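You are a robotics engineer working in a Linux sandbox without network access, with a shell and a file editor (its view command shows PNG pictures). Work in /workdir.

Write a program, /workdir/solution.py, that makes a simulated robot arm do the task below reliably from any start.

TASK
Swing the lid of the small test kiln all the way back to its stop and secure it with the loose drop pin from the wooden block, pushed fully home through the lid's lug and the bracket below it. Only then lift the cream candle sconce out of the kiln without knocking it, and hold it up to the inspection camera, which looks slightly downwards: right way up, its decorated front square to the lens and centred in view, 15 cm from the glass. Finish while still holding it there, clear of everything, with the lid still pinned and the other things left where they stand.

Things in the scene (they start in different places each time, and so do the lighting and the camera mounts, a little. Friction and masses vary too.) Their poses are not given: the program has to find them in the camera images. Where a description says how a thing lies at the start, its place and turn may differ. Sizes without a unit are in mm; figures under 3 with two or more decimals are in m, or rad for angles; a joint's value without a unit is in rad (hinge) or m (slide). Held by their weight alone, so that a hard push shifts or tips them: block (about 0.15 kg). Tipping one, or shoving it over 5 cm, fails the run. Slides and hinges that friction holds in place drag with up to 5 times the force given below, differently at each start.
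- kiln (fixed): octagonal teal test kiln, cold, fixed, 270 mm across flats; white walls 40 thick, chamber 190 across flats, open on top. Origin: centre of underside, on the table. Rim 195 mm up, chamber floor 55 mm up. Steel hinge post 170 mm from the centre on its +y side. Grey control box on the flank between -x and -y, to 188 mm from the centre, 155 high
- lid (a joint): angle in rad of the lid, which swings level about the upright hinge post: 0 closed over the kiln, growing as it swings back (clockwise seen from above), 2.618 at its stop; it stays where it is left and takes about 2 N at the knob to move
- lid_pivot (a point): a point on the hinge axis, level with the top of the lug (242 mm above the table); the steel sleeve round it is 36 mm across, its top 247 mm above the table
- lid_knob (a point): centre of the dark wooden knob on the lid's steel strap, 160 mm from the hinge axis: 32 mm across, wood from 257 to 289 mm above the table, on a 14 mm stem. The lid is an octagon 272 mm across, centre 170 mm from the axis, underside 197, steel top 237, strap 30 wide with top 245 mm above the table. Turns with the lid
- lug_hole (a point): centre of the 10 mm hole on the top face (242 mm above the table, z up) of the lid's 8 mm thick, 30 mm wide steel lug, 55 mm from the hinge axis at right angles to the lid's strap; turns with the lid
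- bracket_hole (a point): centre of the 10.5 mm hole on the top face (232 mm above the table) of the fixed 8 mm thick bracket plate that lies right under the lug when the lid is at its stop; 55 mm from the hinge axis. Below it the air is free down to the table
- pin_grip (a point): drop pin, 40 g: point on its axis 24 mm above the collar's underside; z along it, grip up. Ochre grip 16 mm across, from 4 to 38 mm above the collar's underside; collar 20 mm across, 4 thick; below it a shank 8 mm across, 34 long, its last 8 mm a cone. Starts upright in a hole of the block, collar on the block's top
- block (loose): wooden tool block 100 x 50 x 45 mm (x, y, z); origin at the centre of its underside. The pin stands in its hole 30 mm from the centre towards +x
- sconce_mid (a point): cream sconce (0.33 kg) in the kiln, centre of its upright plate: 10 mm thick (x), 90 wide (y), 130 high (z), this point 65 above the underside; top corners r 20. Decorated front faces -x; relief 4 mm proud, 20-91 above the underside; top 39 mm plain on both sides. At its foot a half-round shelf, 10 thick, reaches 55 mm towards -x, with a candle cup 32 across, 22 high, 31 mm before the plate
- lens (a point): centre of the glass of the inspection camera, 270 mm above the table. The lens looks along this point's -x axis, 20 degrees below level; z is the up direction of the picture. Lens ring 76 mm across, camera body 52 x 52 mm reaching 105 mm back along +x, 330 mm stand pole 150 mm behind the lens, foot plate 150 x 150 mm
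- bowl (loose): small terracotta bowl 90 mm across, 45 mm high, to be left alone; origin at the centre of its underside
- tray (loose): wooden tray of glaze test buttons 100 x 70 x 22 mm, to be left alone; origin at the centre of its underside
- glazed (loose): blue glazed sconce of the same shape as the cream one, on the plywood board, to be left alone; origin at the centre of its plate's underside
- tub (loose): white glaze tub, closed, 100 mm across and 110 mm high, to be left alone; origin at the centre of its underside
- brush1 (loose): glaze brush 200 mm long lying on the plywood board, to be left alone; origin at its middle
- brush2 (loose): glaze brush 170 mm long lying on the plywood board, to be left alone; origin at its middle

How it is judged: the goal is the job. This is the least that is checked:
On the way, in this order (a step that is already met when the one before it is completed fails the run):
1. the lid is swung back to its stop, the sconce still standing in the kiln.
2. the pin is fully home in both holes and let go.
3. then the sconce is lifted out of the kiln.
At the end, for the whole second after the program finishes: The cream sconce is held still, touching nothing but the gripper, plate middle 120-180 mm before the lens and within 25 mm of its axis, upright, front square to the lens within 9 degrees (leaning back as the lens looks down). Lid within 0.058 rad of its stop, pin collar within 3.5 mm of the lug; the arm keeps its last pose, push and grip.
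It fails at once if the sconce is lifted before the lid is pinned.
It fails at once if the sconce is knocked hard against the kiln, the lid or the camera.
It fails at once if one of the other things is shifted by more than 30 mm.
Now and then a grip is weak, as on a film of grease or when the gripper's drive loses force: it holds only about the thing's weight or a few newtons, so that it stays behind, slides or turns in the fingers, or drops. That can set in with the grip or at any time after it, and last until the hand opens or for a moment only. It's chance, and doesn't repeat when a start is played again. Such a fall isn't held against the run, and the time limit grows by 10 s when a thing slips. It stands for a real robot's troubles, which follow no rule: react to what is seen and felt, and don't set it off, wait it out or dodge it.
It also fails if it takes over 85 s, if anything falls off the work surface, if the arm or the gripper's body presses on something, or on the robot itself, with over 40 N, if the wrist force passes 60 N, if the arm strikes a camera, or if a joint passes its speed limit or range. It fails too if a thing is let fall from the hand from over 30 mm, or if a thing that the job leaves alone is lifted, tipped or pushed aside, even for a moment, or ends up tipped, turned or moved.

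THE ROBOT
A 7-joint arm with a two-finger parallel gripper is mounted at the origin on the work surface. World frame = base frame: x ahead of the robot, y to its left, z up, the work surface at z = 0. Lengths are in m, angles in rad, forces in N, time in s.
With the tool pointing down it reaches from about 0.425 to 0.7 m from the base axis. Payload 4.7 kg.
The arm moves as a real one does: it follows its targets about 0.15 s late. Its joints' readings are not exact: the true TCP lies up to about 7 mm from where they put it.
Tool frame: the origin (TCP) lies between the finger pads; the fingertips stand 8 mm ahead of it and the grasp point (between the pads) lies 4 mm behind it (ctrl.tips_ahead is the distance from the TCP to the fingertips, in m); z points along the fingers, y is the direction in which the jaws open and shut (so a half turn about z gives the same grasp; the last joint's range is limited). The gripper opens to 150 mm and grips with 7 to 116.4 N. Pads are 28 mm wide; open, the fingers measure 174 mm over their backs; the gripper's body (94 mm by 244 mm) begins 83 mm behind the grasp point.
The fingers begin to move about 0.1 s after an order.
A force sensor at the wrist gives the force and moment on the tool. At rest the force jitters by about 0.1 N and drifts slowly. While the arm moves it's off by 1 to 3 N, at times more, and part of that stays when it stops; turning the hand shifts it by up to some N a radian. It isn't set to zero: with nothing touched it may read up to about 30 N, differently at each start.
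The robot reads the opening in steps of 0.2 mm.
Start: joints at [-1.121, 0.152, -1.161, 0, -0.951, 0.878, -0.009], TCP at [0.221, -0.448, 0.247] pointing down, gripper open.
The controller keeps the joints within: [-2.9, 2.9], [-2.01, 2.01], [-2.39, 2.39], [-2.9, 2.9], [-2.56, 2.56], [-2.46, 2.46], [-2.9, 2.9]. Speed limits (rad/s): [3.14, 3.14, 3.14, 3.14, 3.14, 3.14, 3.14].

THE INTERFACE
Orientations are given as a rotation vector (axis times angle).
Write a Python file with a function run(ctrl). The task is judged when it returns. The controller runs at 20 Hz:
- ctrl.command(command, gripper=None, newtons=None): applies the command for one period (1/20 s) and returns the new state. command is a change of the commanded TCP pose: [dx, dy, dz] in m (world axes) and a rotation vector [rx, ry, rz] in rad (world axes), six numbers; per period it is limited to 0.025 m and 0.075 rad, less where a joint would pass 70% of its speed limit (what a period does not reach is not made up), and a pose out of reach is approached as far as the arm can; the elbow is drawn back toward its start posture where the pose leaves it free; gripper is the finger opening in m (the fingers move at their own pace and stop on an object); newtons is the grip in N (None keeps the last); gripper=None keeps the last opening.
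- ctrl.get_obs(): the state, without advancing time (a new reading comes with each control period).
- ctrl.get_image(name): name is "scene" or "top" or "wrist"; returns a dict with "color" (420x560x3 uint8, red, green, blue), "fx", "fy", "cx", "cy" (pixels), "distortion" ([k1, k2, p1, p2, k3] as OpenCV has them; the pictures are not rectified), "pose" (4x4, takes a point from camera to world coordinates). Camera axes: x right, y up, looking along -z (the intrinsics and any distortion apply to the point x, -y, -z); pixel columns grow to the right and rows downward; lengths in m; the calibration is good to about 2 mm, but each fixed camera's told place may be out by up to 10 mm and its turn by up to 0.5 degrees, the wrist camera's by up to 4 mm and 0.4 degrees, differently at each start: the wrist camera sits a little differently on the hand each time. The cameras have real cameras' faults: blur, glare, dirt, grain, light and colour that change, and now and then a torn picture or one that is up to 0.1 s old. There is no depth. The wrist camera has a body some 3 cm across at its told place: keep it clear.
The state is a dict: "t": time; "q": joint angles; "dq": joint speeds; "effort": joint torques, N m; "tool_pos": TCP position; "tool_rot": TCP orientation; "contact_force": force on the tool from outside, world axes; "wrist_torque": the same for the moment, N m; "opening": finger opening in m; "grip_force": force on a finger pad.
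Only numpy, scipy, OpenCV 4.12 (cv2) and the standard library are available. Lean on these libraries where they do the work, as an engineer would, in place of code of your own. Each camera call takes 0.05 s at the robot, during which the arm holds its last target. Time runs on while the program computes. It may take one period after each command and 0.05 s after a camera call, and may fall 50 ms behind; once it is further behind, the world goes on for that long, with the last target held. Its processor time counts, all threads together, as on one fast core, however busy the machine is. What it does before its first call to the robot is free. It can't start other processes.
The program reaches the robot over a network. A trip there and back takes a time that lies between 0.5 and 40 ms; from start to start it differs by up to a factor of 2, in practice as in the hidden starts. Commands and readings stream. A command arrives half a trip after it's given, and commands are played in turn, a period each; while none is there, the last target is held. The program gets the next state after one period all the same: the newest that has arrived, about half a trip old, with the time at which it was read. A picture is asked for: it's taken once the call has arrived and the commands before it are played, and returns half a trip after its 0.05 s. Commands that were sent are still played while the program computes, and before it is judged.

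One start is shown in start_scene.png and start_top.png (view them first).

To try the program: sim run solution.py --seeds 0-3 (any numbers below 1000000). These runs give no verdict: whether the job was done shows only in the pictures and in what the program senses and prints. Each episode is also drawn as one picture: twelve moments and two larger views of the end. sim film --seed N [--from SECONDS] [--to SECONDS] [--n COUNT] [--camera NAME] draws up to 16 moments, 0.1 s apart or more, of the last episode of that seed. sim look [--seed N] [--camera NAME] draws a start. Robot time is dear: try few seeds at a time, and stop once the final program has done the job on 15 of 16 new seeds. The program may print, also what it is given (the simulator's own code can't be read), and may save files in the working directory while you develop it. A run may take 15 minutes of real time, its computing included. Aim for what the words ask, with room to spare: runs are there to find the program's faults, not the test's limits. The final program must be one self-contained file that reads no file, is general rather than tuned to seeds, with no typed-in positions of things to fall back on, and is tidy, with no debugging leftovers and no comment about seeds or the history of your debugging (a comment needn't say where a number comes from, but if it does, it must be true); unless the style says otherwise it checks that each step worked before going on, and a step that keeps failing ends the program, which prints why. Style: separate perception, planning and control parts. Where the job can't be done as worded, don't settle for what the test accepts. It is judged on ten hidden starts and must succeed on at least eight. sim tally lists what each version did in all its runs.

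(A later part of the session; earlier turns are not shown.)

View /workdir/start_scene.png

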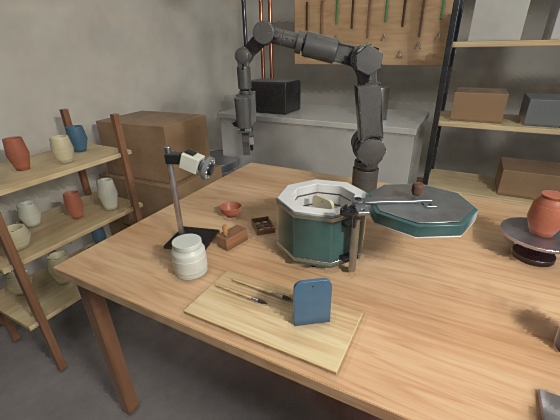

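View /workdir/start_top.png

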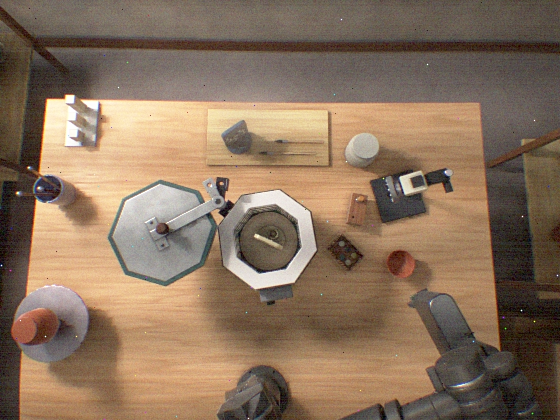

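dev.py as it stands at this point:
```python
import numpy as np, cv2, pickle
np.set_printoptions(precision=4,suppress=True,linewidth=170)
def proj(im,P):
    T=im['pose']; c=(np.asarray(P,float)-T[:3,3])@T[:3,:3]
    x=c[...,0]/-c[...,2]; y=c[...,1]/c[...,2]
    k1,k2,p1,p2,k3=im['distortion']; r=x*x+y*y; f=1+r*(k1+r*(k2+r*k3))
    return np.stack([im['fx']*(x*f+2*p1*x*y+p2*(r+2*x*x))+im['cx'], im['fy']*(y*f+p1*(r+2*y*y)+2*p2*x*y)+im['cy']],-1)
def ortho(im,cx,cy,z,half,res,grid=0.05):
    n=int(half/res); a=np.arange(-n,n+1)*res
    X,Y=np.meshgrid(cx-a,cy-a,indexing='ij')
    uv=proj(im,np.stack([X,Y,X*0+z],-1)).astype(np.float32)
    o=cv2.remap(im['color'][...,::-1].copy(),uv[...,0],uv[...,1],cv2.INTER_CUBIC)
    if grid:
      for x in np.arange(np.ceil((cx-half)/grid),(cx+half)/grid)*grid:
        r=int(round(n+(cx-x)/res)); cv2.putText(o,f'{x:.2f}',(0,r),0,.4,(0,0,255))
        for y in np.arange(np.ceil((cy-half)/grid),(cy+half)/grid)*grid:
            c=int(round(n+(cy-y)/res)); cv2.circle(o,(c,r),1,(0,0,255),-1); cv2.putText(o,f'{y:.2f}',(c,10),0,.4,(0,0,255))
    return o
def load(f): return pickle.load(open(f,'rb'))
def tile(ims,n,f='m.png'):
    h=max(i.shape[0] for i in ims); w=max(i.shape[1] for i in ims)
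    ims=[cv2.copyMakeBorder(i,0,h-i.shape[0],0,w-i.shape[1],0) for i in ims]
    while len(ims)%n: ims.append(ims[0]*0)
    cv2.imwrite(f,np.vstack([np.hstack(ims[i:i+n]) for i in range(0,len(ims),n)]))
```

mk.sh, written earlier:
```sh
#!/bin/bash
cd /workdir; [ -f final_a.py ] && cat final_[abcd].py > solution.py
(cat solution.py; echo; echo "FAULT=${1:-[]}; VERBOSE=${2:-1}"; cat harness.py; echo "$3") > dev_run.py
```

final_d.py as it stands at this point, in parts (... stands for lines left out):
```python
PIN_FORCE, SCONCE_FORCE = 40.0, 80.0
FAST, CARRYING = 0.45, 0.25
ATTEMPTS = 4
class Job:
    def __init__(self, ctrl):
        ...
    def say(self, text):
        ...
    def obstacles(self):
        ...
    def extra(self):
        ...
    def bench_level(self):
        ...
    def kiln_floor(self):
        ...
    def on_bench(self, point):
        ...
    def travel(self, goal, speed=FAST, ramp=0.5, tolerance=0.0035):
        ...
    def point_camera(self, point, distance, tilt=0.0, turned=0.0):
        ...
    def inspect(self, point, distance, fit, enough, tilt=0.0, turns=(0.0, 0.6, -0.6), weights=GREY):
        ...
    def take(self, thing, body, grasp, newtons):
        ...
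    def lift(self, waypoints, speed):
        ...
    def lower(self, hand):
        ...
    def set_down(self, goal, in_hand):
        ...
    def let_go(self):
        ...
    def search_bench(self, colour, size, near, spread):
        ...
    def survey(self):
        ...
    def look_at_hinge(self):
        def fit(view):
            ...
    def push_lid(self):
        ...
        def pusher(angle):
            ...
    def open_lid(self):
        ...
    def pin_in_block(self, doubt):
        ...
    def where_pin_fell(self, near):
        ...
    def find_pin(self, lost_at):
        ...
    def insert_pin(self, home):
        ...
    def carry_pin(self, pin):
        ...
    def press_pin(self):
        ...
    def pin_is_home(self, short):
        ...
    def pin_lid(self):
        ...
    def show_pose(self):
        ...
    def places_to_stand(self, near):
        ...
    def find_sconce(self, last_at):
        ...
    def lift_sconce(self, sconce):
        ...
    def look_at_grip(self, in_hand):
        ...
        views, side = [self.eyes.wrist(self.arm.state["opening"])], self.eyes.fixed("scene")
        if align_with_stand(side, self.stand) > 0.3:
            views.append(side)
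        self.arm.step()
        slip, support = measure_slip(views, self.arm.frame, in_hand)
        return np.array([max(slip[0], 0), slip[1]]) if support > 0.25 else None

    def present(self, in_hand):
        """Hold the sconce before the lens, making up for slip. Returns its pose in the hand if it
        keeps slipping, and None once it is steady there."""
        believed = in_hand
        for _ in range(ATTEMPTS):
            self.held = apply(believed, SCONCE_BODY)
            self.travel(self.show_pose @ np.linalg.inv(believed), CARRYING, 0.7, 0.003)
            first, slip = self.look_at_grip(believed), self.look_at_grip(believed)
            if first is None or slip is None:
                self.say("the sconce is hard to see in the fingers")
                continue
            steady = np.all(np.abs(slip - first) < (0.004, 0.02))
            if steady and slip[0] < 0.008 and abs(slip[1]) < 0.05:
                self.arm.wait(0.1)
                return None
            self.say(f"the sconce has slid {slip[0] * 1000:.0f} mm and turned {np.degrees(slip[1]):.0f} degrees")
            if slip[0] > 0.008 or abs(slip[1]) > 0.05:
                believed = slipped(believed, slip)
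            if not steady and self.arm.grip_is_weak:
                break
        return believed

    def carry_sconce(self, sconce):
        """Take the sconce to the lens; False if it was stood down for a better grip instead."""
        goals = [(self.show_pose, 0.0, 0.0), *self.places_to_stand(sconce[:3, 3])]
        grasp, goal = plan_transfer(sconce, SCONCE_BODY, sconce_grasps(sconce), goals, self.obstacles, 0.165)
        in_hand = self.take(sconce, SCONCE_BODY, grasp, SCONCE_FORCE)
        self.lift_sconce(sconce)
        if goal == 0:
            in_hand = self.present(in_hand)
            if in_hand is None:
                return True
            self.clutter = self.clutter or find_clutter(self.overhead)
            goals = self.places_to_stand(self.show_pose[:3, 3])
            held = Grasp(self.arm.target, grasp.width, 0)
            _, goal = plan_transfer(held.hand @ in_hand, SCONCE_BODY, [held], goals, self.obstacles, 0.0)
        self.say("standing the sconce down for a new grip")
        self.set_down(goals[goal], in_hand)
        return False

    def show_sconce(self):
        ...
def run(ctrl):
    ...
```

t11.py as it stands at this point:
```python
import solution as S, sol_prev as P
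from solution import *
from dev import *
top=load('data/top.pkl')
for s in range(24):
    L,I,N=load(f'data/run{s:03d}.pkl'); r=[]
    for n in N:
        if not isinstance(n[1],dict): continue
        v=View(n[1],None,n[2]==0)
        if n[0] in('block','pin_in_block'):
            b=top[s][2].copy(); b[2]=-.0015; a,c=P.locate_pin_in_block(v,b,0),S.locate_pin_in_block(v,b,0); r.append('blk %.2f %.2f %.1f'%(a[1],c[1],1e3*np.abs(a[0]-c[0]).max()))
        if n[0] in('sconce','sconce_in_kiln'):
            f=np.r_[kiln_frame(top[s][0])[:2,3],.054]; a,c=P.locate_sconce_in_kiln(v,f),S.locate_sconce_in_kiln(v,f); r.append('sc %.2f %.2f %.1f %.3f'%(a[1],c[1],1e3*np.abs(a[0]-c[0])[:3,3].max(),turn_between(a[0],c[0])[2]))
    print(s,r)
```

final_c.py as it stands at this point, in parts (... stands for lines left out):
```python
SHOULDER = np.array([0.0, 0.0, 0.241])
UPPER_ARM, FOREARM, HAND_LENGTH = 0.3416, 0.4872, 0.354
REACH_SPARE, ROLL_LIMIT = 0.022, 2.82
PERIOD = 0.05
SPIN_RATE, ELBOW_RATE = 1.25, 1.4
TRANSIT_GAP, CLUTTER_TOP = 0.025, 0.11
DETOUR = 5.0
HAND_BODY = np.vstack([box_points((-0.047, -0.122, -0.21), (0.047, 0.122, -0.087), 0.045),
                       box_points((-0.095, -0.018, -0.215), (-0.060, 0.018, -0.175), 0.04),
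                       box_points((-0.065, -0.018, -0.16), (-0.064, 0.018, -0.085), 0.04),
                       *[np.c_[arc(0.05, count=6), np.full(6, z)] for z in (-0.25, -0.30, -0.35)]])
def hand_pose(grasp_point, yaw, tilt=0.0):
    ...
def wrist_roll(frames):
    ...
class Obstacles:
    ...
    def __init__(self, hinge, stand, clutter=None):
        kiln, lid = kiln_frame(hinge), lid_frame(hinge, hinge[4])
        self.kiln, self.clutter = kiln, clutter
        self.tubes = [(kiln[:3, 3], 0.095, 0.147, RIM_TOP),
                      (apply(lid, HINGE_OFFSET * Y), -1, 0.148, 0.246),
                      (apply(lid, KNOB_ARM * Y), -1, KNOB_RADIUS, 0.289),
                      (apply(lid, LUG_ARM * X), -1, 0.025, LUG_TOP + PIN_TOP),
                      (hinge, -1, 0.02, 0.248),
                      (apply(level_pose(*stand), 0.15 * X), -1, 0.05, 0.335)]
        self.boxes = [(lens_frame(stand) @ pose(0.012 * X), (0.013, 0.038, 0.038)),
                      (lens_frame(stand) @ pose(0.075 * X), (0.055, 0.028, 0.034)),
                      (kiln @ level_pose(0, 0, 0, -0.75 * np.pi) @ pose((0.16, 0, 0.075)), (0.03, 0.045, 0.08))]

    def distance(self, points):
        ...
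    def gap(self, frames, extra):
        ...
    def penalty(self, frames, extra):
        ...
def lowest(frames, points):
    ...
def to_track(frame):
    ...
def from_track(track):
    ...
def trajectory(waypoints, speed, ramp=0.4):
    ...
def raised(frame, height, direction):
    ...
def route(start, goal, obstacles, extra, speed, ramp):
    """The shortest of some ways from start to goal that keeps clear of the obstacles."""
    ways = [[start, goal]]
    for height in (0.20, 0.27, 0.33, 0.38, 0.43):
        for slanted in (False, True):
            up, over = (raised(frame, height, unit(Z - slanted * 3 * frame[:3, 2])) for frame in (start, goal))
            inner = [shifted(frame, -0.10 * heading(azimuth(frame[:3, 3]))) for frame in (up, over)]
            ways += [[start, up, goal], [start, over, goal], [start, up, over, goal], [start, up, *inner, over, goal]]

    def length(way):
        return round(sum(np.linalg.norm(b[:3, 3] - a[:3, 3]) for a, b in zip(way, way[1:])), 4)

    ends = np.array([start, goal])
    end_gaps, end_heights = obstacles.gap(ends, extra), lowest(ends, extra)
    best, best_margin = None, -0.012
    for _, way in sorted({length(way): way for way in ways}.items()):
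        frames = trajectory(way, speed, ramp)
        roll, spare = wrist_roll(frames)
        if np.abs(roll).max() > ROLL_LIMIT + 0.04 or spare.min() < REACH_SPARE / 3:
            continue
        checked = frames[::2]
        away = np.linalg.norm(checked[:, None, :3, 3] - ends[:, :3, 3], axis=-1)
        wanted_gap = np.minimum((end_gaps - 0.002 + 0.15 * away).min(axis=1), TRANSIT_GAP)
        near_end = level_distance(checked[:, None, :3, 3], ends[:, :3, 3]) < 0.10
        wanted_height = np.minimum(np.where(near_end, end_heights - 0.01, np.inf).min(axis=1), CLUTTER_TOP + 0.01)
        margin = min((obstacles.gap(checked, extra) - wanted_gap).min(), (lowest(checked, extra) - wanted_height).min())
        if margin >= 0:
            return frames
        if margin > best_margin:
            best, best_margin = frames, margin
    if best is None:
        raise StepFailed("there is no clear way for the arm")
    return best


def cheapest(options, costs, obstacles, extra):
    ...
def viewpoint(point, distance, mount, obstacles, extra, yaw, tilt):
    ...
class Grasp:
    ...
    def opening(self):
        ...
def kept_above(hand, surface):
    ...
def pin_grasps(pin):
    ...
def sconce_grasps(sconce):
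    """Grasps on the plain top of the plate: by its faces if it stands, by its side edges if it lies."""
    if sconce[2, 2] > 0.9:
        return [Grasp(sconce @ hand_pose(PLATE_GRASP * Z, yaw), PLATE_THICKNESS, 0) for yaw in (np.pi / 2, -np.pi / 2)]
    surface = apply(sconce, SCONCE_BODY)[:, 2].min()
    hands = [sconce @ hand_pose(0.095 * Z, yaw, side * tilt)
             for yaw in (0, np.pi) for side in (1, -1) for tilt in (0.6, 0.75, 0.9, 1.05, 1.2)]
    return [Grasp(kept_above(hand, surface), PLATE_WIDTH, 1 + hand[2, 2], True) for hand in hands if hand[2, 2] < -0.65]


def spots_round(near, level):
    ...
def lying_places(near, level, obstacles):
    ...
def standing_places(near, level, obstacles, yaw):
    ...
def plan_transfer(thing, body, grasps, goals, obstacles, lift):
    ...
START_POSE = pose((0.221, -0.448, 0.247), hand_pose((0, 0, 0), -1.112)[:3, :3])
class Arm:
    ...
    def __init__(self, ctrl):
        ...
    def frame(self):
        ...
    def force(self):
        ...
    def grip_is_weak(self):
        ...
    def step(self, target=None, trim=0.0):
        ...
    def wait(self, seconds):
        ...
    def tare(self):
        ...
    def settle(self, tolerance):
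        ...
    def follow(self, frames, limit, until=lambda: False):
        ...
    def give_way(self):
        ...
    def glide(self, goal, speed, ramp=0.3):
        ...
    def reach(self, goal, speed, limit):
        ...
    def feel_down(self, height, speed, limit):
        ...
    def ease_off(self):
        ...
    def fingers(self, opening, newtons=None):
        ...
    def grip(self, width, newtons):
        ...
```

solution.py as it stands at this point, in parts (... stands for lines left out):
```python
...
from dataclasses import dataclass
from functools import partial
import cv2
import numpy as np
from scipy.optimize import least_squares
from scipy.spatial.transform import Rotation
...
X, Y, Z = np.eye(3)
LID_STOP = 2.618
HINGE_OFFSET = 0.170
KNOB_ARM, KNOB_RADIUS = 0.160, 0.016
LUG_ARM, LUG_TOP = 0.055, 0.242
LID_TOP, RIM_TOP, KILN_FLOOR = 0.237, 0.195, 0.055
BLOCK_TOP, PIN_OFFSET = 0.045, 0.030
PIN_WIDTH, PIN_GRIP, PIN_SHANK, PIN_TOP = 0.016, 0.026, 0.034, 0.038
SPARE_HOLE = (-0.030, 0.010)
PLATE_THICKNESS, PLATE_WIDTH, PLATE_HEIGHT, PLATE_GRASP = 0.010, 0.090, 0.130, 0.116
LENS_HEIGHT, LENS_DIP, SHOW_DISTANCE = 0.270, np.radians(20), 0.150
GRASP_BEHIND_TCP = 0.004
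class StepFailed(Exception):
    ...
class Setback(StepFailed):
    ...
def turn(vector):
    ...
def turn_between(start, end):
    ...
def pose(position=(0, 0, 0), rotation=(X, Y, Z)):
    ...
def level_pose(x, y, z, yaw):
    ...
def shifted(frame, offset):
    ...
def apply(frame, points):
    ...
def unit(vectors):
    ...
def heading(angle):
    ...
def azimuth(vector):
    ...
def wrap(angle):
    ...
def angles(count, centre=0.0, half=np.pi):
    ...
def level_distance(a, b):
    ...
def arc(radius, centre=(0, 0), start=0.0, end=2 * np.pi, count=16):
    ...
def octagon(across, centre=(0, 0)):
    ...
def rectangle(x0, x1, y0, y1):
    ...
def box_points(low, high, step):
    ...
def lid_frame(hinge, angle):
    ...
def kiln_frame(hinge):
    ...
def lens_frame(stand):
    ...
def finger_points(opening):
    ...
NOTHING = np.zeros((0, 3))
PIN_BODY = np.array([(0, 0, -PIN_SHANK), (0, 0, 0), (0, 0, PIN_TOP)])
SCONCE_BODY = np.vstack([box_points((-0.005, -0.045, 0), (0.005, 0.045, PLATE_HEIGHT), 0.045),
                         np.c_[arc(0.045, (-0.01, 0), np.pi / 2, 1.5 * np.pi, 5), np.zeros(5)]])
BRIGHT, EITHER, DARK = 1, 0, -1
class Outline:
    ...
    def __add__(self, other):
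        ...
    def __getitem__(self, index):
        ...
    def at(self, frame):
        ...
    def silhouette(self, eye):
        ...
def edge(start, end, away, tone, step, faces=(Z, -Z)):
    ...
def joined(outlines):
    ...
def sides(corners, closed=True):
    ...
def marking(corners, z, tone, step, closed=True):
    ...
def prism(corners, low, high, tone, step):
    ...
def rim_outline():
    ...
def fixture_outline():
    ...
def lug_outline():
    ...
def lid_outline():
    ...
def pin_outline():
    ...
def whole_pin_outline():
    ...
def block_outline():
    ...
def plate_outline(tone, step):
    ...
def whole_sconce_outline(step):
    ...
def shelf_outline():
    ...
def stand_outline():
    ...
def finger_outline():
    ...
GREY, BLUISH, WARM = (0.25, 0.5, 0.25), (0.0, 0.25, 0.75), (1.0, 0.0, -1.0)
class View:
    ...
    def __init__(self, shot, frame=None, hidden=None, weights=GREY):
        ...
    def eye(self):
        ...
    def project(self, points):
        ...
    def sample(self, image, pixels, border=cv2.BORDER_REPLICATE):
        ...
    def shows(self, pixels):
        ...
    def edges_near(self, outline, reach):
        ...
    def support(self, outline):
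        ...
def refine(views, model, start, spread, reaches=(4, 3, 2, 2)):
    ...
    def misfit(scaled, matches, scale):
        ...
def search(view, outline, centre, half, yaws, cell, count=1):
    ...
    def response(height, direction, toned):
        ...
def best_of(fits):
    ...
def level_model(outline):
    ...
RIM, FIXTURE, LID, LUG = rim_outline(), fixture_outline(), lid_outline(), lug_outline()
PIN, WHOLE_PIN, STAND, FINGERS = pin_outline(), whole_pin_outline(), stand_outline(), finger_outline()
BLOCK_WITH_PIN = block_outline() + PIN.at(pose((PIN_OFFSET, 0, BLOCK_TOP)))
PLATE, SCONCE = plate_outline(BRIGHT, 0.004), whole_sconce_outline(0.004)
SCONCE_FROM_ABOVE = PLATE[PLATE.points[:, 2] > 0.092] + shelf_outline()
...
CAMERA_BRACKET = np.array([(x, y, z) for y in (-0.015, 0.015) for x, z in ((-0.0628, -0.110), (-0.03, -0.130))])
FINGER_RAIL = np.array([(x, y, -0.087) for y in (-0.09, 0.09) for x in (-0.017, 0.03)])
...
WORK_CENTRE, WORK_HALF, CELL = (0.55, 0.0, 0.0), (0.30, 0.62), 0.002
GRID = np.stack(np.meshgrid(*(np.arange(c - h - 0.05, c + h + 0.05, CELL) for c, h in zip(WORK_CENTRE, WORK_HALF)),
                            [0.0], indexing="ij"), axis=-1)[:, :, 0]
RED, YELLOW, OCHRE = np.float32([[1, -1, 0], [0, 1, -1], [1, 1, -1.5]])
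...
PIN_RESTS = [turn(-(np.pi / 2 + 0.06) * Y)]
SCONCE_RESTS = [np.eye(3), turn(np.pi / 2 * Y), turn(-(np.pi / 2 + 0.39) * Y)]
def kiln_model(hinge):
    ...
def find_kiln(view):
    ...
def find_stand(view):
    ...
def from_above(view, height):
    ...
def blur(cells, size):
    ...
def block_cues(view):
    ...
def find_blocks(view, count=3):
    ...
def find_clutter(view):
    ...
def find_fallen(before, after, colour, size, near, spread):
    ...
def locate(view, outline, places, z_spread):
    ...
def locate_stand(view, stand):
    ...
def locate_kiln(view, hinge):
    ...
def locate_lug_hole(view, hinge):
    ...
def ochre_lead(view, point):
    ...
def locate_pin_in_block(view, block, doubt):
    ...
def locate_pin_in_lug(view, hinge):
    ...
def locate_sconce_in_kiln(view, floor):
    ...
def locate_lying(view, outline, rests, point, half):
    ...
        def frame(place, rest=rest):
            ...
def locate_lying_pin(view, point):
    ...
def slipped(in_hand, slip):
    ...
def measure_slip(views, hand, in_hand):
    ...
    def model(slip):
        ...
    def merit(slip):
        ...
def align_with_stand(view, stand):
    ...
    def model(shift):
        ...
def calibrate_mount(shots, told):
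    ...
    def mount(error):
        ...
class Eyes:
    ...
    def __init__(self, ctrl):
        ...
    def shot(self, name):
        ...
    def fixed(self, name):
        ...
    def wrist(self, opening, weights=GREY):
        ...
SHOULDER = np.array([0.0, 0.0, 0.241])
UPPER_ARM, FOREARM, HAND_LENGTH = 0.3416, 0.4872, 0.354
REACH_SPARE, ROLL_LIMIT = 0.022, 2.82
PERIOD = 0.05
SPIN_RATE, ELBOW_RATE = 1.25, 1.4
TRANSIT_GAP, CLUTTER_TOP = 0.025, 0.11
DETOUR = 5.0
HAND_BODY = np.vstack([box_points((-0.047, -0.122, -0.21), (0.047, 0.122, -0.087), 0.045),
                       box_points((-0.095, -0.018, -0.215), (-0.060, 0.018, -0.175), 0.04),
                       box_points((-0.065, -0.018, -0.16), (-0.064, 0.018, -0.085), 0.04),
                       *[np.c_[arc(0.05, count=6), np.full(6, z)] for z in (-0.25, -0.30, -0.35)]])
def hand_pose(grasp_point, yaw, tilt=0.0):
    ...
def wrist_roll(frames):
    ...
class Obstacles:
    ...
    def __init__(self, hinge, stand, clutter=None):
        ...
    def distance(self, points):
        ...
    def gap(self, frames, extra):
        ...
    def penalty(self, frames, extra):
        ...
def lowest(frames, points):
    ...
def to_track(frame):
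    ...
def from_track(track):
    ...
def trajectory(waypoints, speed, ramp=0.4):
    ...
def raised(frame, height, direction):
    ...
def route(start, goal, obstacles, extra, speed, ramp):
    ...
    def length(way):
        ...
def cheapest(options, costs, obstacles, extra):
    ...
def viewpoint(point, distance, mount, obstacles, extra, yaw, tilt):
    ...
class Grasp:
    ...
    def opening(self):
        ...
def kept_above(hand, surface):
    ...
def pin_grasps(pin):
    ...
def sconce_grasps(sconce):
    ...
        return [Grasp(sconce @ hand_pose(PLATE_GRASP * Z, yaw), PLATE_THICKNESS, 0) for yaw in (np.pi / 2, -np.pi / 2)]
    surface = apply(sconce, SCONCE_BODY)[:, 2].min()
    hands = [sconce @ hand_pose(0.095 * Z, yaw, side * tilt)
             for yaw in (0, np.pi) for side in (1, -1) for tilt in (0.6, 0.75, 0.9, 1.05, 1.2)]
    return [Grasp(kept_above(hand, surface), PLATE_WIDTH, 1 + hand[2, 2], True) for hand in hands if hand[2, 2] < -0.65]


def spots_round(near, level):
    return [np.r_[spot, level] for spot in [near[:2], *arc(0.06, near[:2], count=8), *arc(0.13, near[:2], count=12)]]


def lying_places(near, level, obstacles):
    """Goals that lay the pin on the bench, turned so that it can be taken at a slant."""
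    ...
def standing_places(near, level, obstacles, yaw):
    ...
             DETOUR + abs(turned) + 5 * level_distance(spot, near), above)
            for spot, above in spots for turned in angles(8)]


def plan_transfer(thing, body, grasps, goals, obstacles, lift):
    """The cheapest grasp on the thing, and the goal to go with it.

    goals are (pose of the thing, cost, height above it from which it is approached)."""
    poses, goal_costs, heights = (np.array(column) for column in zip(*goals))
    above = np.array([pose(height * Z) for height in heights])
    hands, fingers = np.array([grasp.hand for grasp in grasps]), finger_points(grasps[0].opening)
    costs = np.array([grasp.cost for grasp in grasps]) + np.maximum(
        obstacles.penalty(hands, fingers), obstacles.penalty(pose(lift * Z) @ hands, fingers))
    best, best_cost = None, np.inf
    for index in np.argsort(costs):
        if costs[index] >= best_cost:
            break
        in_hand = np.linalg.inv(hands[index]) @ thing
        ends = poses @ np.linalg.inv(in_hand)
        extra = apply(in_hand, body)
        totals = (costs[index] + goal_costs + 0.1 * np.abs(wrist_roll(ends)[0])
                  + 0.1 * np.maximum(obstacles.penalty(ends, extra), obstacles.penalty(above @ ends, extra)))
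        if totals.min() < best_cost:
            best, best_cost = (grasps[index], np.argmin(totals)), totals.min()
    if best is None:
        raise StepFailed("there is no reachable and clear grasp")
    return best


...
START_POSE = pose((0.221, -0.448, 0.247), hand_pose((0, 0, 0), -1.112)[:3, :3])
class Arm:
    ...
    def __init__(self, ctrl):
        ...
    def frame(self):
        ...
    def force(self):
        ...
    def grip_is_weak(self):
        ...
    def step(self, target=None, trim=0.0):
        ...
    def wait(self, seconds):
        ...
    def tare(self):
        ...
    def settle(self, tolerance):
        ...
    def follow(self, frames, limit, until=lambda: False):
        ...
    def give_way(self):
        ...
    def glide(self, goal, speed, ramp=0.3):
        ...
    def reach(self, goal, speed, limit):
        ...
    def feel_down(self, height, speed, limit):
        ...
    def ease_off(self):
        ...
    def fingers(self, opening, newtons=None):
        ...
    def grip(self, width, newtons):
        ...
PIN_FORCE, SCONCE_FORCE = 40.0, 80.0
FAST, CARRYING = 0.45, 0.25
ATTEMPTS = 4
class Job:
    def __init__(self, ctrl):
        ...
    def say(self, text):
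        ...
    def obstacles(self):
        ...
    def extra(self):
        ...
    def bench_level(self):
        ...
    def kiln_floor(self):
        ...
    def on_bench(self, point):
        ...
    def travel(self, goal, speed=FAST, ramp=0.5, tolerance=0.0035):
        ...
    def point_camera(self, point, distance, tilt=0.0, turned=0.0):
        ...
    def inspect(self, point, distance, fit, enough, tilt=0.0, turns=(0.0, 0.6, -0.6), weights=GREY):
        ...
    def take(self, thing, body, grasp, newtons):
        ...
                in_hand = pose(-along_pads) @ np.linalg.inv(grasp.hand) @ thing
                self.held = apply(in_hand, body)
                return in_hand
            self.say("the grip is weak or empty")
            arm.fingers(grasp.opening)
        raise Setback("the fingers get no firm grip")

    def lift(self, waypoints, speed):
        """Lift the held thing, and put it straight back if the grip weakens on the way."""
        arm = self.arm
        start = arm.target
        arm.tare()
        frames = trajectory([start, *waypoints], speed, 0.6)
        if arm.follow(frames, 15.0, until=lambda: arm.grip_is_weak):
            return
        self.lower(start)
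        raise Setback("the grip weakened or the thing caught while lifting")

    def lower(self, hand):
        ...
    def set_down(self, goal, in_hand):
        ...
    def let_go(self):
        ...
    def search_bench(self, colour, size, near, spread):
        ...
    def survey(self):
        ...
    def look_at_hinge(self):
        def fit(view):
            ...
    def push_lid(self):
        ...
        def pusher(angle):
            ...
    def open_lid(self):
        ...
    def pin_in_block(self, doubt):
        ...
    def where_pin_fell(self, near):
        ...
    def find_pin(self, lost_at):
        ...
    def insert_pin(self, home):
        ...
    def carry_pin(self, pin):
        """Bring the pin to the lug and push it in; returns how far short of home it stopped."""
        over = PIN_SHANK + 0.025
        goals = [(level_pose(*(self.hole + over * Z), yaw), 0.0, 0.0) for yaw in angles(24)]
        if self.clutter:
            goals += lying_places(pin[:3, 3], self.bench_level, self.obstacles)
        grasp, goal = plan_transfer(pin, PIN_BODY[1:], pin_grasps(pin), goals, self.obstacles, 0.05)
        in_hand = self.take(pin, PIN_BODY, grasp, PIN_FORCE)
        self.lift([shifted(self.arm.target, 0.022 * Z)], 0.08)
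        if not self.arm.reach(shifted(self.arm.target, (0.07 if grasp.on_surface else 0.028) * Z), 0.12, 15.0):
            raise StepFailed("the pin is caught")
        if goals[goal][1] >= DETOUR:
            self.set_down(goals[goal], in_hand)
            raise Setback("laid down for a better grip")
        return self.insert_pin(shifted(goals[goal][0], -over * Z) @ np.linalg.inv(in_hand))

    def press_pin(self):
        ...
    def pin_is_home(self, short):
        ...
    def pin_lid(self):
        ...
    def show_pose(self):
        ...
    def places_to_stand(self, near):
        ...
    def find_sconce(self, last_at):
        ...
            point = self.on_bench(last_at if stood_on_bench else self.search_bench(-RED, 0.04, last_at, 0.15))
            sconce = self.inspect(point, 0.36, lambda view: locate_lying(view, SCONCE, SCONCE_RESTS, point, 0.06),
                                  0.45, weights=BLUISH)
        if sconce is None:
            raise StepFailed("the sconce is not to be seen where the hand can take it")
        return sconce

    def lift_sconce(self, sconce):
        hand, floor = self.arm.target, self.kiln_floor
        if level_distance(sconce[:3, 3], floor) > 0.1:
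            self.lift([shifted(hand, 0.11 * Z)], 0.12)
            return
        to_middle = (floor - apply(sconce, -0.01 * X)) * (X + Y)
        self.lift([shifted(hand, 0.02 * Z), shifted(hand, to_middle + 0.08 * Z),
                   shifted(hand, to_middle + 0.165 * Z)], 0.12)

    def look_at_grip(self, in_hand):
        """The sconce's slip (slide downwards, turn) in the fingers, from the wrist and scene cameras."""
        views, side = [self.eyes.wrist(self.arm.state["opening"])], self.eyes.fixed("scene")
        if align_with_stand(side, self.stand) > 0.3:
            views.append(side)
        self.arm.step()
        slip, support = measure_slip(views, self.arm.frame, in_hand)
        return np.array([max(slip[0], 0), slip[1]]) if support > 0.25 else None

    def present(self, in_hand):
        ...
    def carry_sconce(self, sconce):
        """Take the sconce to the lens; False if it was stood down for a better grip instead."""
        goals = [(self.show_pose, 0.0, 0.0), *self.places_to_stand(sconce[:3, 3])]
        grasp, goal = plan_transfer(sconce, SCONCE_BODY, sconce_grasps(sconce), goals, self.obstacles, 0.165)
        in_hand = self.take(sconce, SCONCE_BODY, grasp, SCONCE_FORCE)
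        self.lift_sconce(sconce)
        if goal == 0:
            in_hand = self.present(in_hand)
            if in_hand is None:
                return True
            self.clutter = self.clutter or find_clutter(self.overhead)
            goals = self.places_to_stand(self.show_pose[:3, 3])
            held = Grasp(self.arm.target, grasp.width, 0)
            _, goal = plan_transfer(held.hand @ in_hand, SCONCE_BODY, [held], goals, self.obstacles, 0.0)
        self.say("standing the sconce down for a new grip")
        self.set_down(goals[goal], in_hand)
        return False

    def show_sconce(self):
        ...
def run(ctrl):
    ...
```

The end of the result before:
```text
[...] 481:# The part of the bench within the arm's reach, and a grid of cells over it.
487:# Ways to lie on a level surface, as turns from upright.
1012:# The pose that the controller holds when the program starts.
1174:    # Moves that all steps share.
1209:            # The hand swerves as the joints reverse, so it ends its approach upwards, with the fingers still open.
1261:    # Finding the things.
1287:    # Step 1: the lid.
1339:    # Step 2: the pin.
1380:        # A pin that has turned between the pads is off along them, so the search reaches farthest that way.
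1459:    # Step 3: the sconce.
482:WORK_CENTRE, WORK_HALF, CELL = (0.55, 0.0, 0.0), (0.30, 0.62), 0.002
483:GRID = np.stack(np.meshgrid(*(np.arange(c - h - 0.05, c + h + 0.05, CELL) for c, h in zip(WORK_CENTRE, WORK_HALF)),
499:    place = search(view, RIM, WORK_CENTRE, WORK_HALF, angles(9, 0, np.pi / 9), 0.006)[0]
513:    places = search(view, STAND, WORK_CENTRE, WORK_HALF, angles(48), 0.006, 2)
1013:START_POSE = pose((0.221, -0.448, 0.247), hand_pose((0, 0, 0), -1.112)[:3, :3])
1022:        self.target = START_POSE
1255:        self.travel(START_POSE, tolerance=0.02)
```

```bash
cd /workdir && python3 - <<'E'
d=open('final_d.py').read()
i=d.index("    def present(self"); j=d.index("    def carry_sconce")
d=d[:i]+'''    def present(self, in_hand):
        """Hold the sconce before the lens, making up for slip.

        Returns None once it is steady there, or its pose in the hand if it keeps slipping."""
        allowed_for = np.zeros(2)
        for attempt in range(ATTEMPTS):
            believed = slipped(in_hand, allowed_for)
            self.held = apply(believed, SCONCE_BODY)
            self.travel(self.show_pose @ np.linalg.inv(believed), CARRYING, 0.7, 0.003)
            first, slip = self.look_at_grip(in_hand), self.look_at_grip(in_hand)
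            self.arm.wait(0.1)
            if first is None or slip is None:
                self.say("the sconce is hard to see in the fingers; going by the grip alone")
                if attempt and not self.arm.grip_is_weak:
                    return None
                continue
            steady = np.all(np.abs(slip - first) < (0.004, 0.02))
            if np.any(np.abs(slip - allowed_for) > (0.008, 0.05)):
                self.say(f"the sconce has slid {slip[0] * 1000:.0f} mm and turned {np.degrees(slip[1]):.0f} degrees")
                allowed_for = slip
            elif steady:
                return None
            if not steady and self.arm.grip_is_weak:
                break
        return slipped(in_hand, allowed_for)

'''+d[j:]
open('final_d.py','w').write(d)
E
./mk.sh; cat > mc.py <<'E'
from solution import *
import solution as S
from dev import load
import collections
top=load('data/top.pkl'); rng=np.random.default_rng(1)
L,I,N=load('data/run022.pkl'); w=[(o,i) for n,o,i in I if n=='wrist'][0]; mount=np.linalg.inv(pose(w[0]['tool_pos'],turn(w[0]['tool_rot'])))@w[1]['pose']
class FA:
    def __init__(s): s.target=START_POSE; s.opening=.15; s.state={'t':0}
    def tare(s): pass
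    def follow(s,f,l): s.target=f[-1]; s.n+=len(f); return True
    def settle(s,t): pass
C=collections.Counter(); G=[]
for k in range(400):
    h=top[rng.integers(24)][0].copy(); st=top[rng.integers(24)][1].copy(); b=top[rng.integers(24)][2].copy()
    h[:2]+=rng.normal(0,.008,2); st[:2]+=rng.normal(0,.008,2); b[:2]+=rng.normal(0,.015,2); b[3]+=rng.normal(0,.15)
    if level_distance(b,kiln_frame(h)[:3,3])<.23 or level_distance(b,st)<.11 or level_distance(st,kiln_frame(h)[:3,3])<.38: continue
    j=Job.__new__(Job); j.arm=FA(); j.arm.n=0; j.eyes=Eyes(None); j.eyes.mount=mount; j.hinge,j.stand,j.clutter,j.held=h,st,None,NOTHING; a=j.arm
    try:
        step='cam'; j.point_camera(apply(lens_frame(st),.05*X),.27,.12); a.opening=0.
        step='hinge'; j.point_camera(apply(lid_frame(h,LID_STOP),(.03,0,LUG_TOP)),.29,.24)
        step='push'; lid=lid_frame(h,h[4]-.075); j.travel(shifted(hand_pose(apply(lid,(-.032,KNOB_ARM,.277)),azimuth(lid[:3,0]),.2),.04*Z))
        h[4]=LID_STOP; lid=lid_frame(h,LID_STOP); e=hand_pose(apply(lid,(-.032,KNOB_ARM,.277)),azimuth(lid[:3,0]),.2); C['push_tight']+=wrist_roll(e)[1]<.015; a.target=shifted(e,-.04*e[:3,2])
        step='hinge2'; j.point_camera(apply(lid,(.03,0,LUG_TOP)),.29,.24); hole=apply(lid,(LUG_ARM,0,LUG_TOP)); a.opening=.044
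        step='block'; j.point_camera(apply(level_pose(*b),(.01,0,BLOCK_TOP)),.28); pin=pose(apply(level_pose(*b),(PIN_OFFSET,0,BLOCK_TOP)))
        step='pinplan'; goals=[(level_pose(*(hole+.059*Z),y),0.,0.) for y in angles(24)]; g,i=plan_transfer(pin,PIN_BODY[1:],pin_grasps(pin),goals,j.obstacles,.05); ih=np.linalg.inv(g.hand)@pin
        g1=j.obstacles.gap(g.hand[None],j.extra)[0]
        step='topin'; j.travel(shifted(g.hand,.045*Z)); a.target=shifted(g.hand,.05*Z); j.held=apply(ih,PIN_BODY)
        step='tolug'; j.travel(goals[i][0]@np.linalg.inv(ih)); j.held=NOTHING; g3=j.obstacles.gap(shifted(a.target,-.059*Z)[None],HAND_BODY[:1])[0]; a.target=raised(shifted(a.target,-.014*Z),0,Z)
        step='pinlook'; j.point_camera(hole+.02*Z,.27,.45); a.opening=.04; fl=j.kiln_floor
        step='look'; j.point_camera(fl+.13*Z,.29); sc=level_pose(*(fl+rng.uniform(-.022,.022,3)*(X+Y)),rng.uniform(-np.pi,np.pi))
        step='scplan'; goals=[(j.show_pose,0.,0.),*j.places_to_stand(sc[:3,3])]; g,i=plan_transfer(sc,SCONCE_BODY,sconce_grasps(sc),goals,j.obstacles,.165); ih=np.linalg.inv(g.hand)@sc
        g2=j.obstacles.gap(g.hand[None],j.extra)[0]; C['detour']+=i>0
        step='tosc'; j.travel(shifted(g.hand,.045*Z)); a.target=shifted(g.hand,(fl-apply(sc,-.01*X))*(X+Y)+.165*Z); j.held=apply(ih,SCONCE_BODY)
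        step='show'
        if i==0: j.travel(j.show_pose@np.linalg.inv(ih),CARRYING,.7)
        C['ok']+=1; G.append((g1,g2,g3,a.n*.05))
    except StepFailed as e: C[step+': '+str(e)]+=1; print(step,h,st,b)
print(C); print(np.percentile(G,[0,2,10,50,100],axis=0))
E
python3 mc.py | tail -30
```

```text
topin [ 0.6052  0.2096 -0.0059 -0.5937  2.618 ] [ 0.5096 -0.3356 -0.0009 -1.6194] [ 0.6278 -0.2661  0.      0.2624]
scplan [ 0.5434  0.2291 -0.0055 -0.5598  2.618 ] [ 0.4306 -0.5489 -0.0002 -1.4879] [ 0.3937 -0.3687  0.     -0.2486]
scplan [ 0.6029  0.2356 -0.0059 -0.5937  2.618 ] [ 0.4932 -0.4551 -0.0007 -1.6112] [ 0.4443 -0.3234  0.     -0.5478]
topin [ 0.5895  0.2549 -0.0011 -0.5112  2.618 ] [ 0.5575 -0.3673 -0.0002 -1.6806] [ 0.6431 -0.2838  0.      0.3099]
Counter({'ok': 313, 'detour': np.int64(18), 'topin: there is no clear way for the arm': 2, 'scplan: there is no reachable and clear grasp': 2, 'push_tight': np.int64(0)})
[[ 0.025   0.0042  0.0545 12.    ]
 [ 0.0308  0.0059  0.0587 12.286 ]
 [ 0.0343  0.0148  0.0612 14.85  ]
 [ 0.0467  0.0364  0.065  16.25  ]
 [ 0.052   0.0526  0.0704 19.65  ]]
```

```bash
cd /workdir && python3 - <<'E'
c=open('final_c.py').read()
def rep(s,a,c):
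    assert s.count(a)==1,a
    return s.replace(a,c)
c=rep(c,"        return [Grasp(sconce @ hand_pose(PLATE_GRASP * Z, yaw), PLATE_THICKNESS, 0) for yaw in (np.pi / 2, -np.pi / 2)]",
"""        return [Grasp(sconce @ hand_pose((PLATE_GRASP + up) * Z, yaw, tilt), PLATE_THICKNESS, 80 * up + 8 * abs(tilt))
                for yaw in (np.pi / 2, -np.pi / 2) for up in (0, 0.005) for tilt in (0, 0.15, -0.15)]""")
c=rep(c,"(apply(lid, LUG_ARM * X), -1, 0.025, LUG_TOP + PIN_TOP),","(apply(lid, LUG_ARM * X), -1, 0.025, LUG_TOP),\n                      (apply(lid, LUG_ARM * X), -1, 0.015, LUG_TOP + PIN_TOP),")
open('final_c.py','w').write(c)
m=open('mc.py').read()
m=m.replace("print(step,h,st,b)","print(step,h,st,b); print(to_track(a.target),to_track(g.hand),j.obstacles.gap(np.array([a.target,g.hand]),j.extra),wrist_roll(np.array([a.target,g.hand])))").replace("C['detour']+=i>0","C['detour']+=i>0; C['cost%.1f'%g.cost]+=1")
open('mc.py','w').write(m)
E
./mk.sh; python3 mc.py | tail -30
```

```text
topin [ 0.6052  0.2096 -0.0059 -0.5937  2.618 ] [ 0.5096 -0.3356 -0.0009 -1.6194] [ 0.6278 -0.2661  0.      0.2624]
[ 0.6082 -0.1912  0.1294 -1.1774  0.      0.    ] [ 0.6562 -0.2581  0.067  -0.3747  0.0511  0.1299] [0.0409 0.0422] (array([ 0.8727, -0.    ]), array([0.1467, 0.054 ]))
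topin [ 0.5895  0.2549 -0.0011 -0.5112  2.618 ] [ 0.5575 -0.3673 -0.0002 -1.6806] [ 0.6431 -0.2838  0.      0.3099]
[ 0.5921 -0.2176  0.1195 -0.799  -0.086  -0.0837] [ 0.6711 -0.2746  0.067  -0.1264  0.0176  0.1385] [0.0303 0.0397] (array([ 0.4916, -0.2471]), array([0.1929, 0.0361]))
Counter({'ok': 315, 'cost0.0': 280, 'cost1.2': 18, 'detour': np.int64(14), 'cost1.6': 9, 'cost0.4': 8, 'topin: there is no clear way for the arm': 2, 'push_tight': np.int64(0)})
[[ 0.025   0.0051  0.0546 11.85  ]
 [ 0.0308  0.0113  0.06   12.628 ]
 [ 0.0343  0.0202  0.0618 14.9   ]
 [ 0.0467  0.0364  0.0653 16.25  ]
 [ 0.052   0.0526  0.0714 19.65  ]]
```

```bash
cd /workdir && python3 - <<'E'
c=open('final_c.py').read()
def rep(s,a,c):
    assert s.count(a)==1,a
    return s.replace(a,c)
c=rep(c,'''
    def length(way):''','''    for bearing in angles(8):
        aside = [raised(shifted(frame, 0.07 * heading(bearing)), 0.14, Z) for frame in (start, goal)]
        ways.append([start, *aside, goal])

    def length(way):''')
c=rep(c,"for _, way in sorted({length(way): way for way in ways}.items()):","for _, way in sorted({length(way): way for way in ways[::-1]}.items()):")
open('final_c.py','w').write(c)
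E
./mk.sh; python3 mc.py | tail -30; sed -i 's/default_rng(1)/default_rng(2)/; s/range(400)/range(900)/' mc.py; python3 mc.py | tail -30
```

```text
Counter({'ok': 315, 'cost0.0': 279, 'cost1.2': 18, 'detour': np.int64(14), 'cost1.6': 9, 'cost0.4': 9, 'push_tight': np.int64(0)})
[[ 0.025   0.0051  0.0546 11.85  ]
 [ 0.0308  0.0109  0.06   12.7   ]
 [ 0.0343  0.0202  0.0618 14.9   ]
 [ 0.0467  0.0363  0.0654 16.25  ]
 [ 0.052   0.0526  0.0714 20.1   ]]
show [ 0.578   0.2402 -0.0081 -0.6377  2.618 ] [ 0.5273 -0.419   0.0004 -1.8262] [ 0.667  -0.2778  0.      0.8384]
[ 0.477   0.0936  0.324   3.108  -0.005  -0.1499] [ 0.4605  0.1242  0.159   3.108  -0.005  -0.1499] [0.0505 0.0159] (array([-2.8914, -2.7975]), array([0.2152, 0.3249]))
show [ 0.5041  0.1357 -0.0033 -0.4798  2.618 ] [ 0.5049 -0.4507 -0.0007 -1.6112] [ 0.5877 -0.2341  0.      0.3727]
[ 0.4224 -0.0246  0.3337  2.8117  0.      0.    ] [0.4365 0.0038 0.1687 2.8117 0.     0.    ] [0.0523 0.0093] (array([-2.8699, -2.8029]), array([0.2136, 0.3093]))
show [ 0.5516  0.2048 -0.0053 -0.6219  2.618 ] [ 0.5392 -0.405   0.0004 -1.8262] [ 0.5361 -0.1803  0.      0.2919]
[ 0.452   0.0566  0.3267  3.0204 -0.0181 -0.1489] [ 0.4353  0.0745  0.1617  3.0204 -0.0181 -0.1489] [0.0515 0.0256] (array([-2.8698, -2.8028]), array([0.2343, 0.353 ]))
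Counter({'ok': 723, 'cost0.0': 658, 'detour': np.int64(55), 'cost1.2': 33, 'cost0.4': 20, 'cost1.6': 15, 'show: there is no clear way for the arm': 3, 'push_tight': np.int64(0)})
[[ 0.0213  0.0031  0.0442 11.6   ]
 [ 0.0308  0.0095  0.0592 12.172 ]
 [ 0.0331  0.0214  0.0613 14.65  ]
 [ 0.0467  0.0363  0.0649 16.25  ]
 [ 0.052   0.0537  0.0714 21.7   ]]
```

```bash
cd /workdir && python3 - <<'E'
c=open('final_c.py').read(); d=open('final_d.py').read()
def rep(s,a,c):
    assert s.count(a)==1,a
    return s.replace(a,c)
c=rep(c,"obstacles.penalty(pose(lift * Z) @ hands, fingers))","obstacles.penalty(pose(lift) @ hands, fingers))")
c=rep(c,'''    goals are (pose of the thing, cost, height above it from which it is approached)."""''','''    goals are (pose of the thing, cost, height above it from which it is approached);
    lift is the hand's first move with the thing."""''')
c=rep(c,"def spots_round(",'''def sconce_lift(sconce, floor):
    """The offsets by which to lift the sconce; out of the kiln they lead up the middle of the chamber."""
    if level_distance(sconce[:3, 3], floor) > 0.1:
        return [0.11 * Z]
    to_middle = (floor - apply(sconce, -0.01 * X)) * (X + Y)
    return [0.02 * Z, to_middle + 0.08 * Z, to_middle + 0.165 * Z]


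def spots_round(''')
i=d.index("    def lift_sconce"); j=d.index("    def look_at_grip")
d=d[:i]+d[j:]
d=rep(d,"def lift(self, waypoints, speed):","def lift(self, offsets, speed):")
d=rep(d,"trajectory([start, *waypoints], speed, 0.6)","trajectory([start, *(shifted(start, offset) for offset in offsets)], speed, 0.6)")
d=rep(d,"self.lift([shifted(self.arm.target, 0.022 * Z)], 0.08)","self.lift([0.022 * Z], 0.08)")
d=rep(d,"goals, self.obstacles, 0.05)","goals, self.obstacles, 0.05 * Z)")
d=rep(d,"        grasp, goal = plan_transfer(sconce, SCONCE_BODY, sconce_grasps(sconce), goals, self.obstacles, 0.165)","        lift = sconce_lift(sconce, self.kiln_floor)\n        grasp, goal = plan_transfer(sconce, SCONCE_BODY, sconce_grasps(sconce), goals, self.obstacles, lift[-1])")
d=rep(d,"self.lift_sconce(sconce)","self.lift(lift, 0.12)")
d=rep(d,"[held], goals, self.obstacles, 0.0)","[held], goals, self.obstacles, np.zeros(3))")
open('final_c.py','w').write(c); open('final_d.py','w').write(d)
m=open('mc.py').read()
m=m.replace("j.obstacles,.05)","j.obstacles,.05*Z)").replace("j.obstacles,.165)","j.obstacles,sconce_lift(sc,fl)[-1])")
m=m.replace("        C['ok']+=1","""        else:
            step='detour'; j.travel(shifted(goals[i][0]@np.linalg.inv(ih),goals[i][2]*Z),CARRYING,.7); sc=goals[i][0]; G2=[(j.show_pose,0.,0.),*j.places_to_stand(sc[:3,3])]
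            C['again']+=plan_transfer(sc,SCONCE_BODY,sconce_grasps(sc),G2,j.obstacles,sconce_lift(sc,fl)[-1])[1]>0
        C['ok']+=1""")
open('mc.py','w').write(m)
E
./mk.sh; python3 mc.py | tail -30;  awk 'length>120{print FILENAME": "FNR": "length}' solution.py; python3 -m pyflakes solution.py
```

```text
Counter({'ok': 726, 'cost0.0': 659, 'detour': np.int64(59), 'cost1.2': 32, 'cost0.4': 20, 'cost1.6': 15, 'push_tight': np.int64(0), 'again': np.int64(0)})
[[ 0.0213  0.0031  0.0442 13.35  ]
 [ 0.0308  0.0095  0.0592 14.5   ]
 [ 0.0332  0.0214  0.0613 15.1   ]
 [ 0.0467  0.0363  0.0649 16.25  ]
 [ 0.052   0.0537  0.0714 21.7   ]]
```

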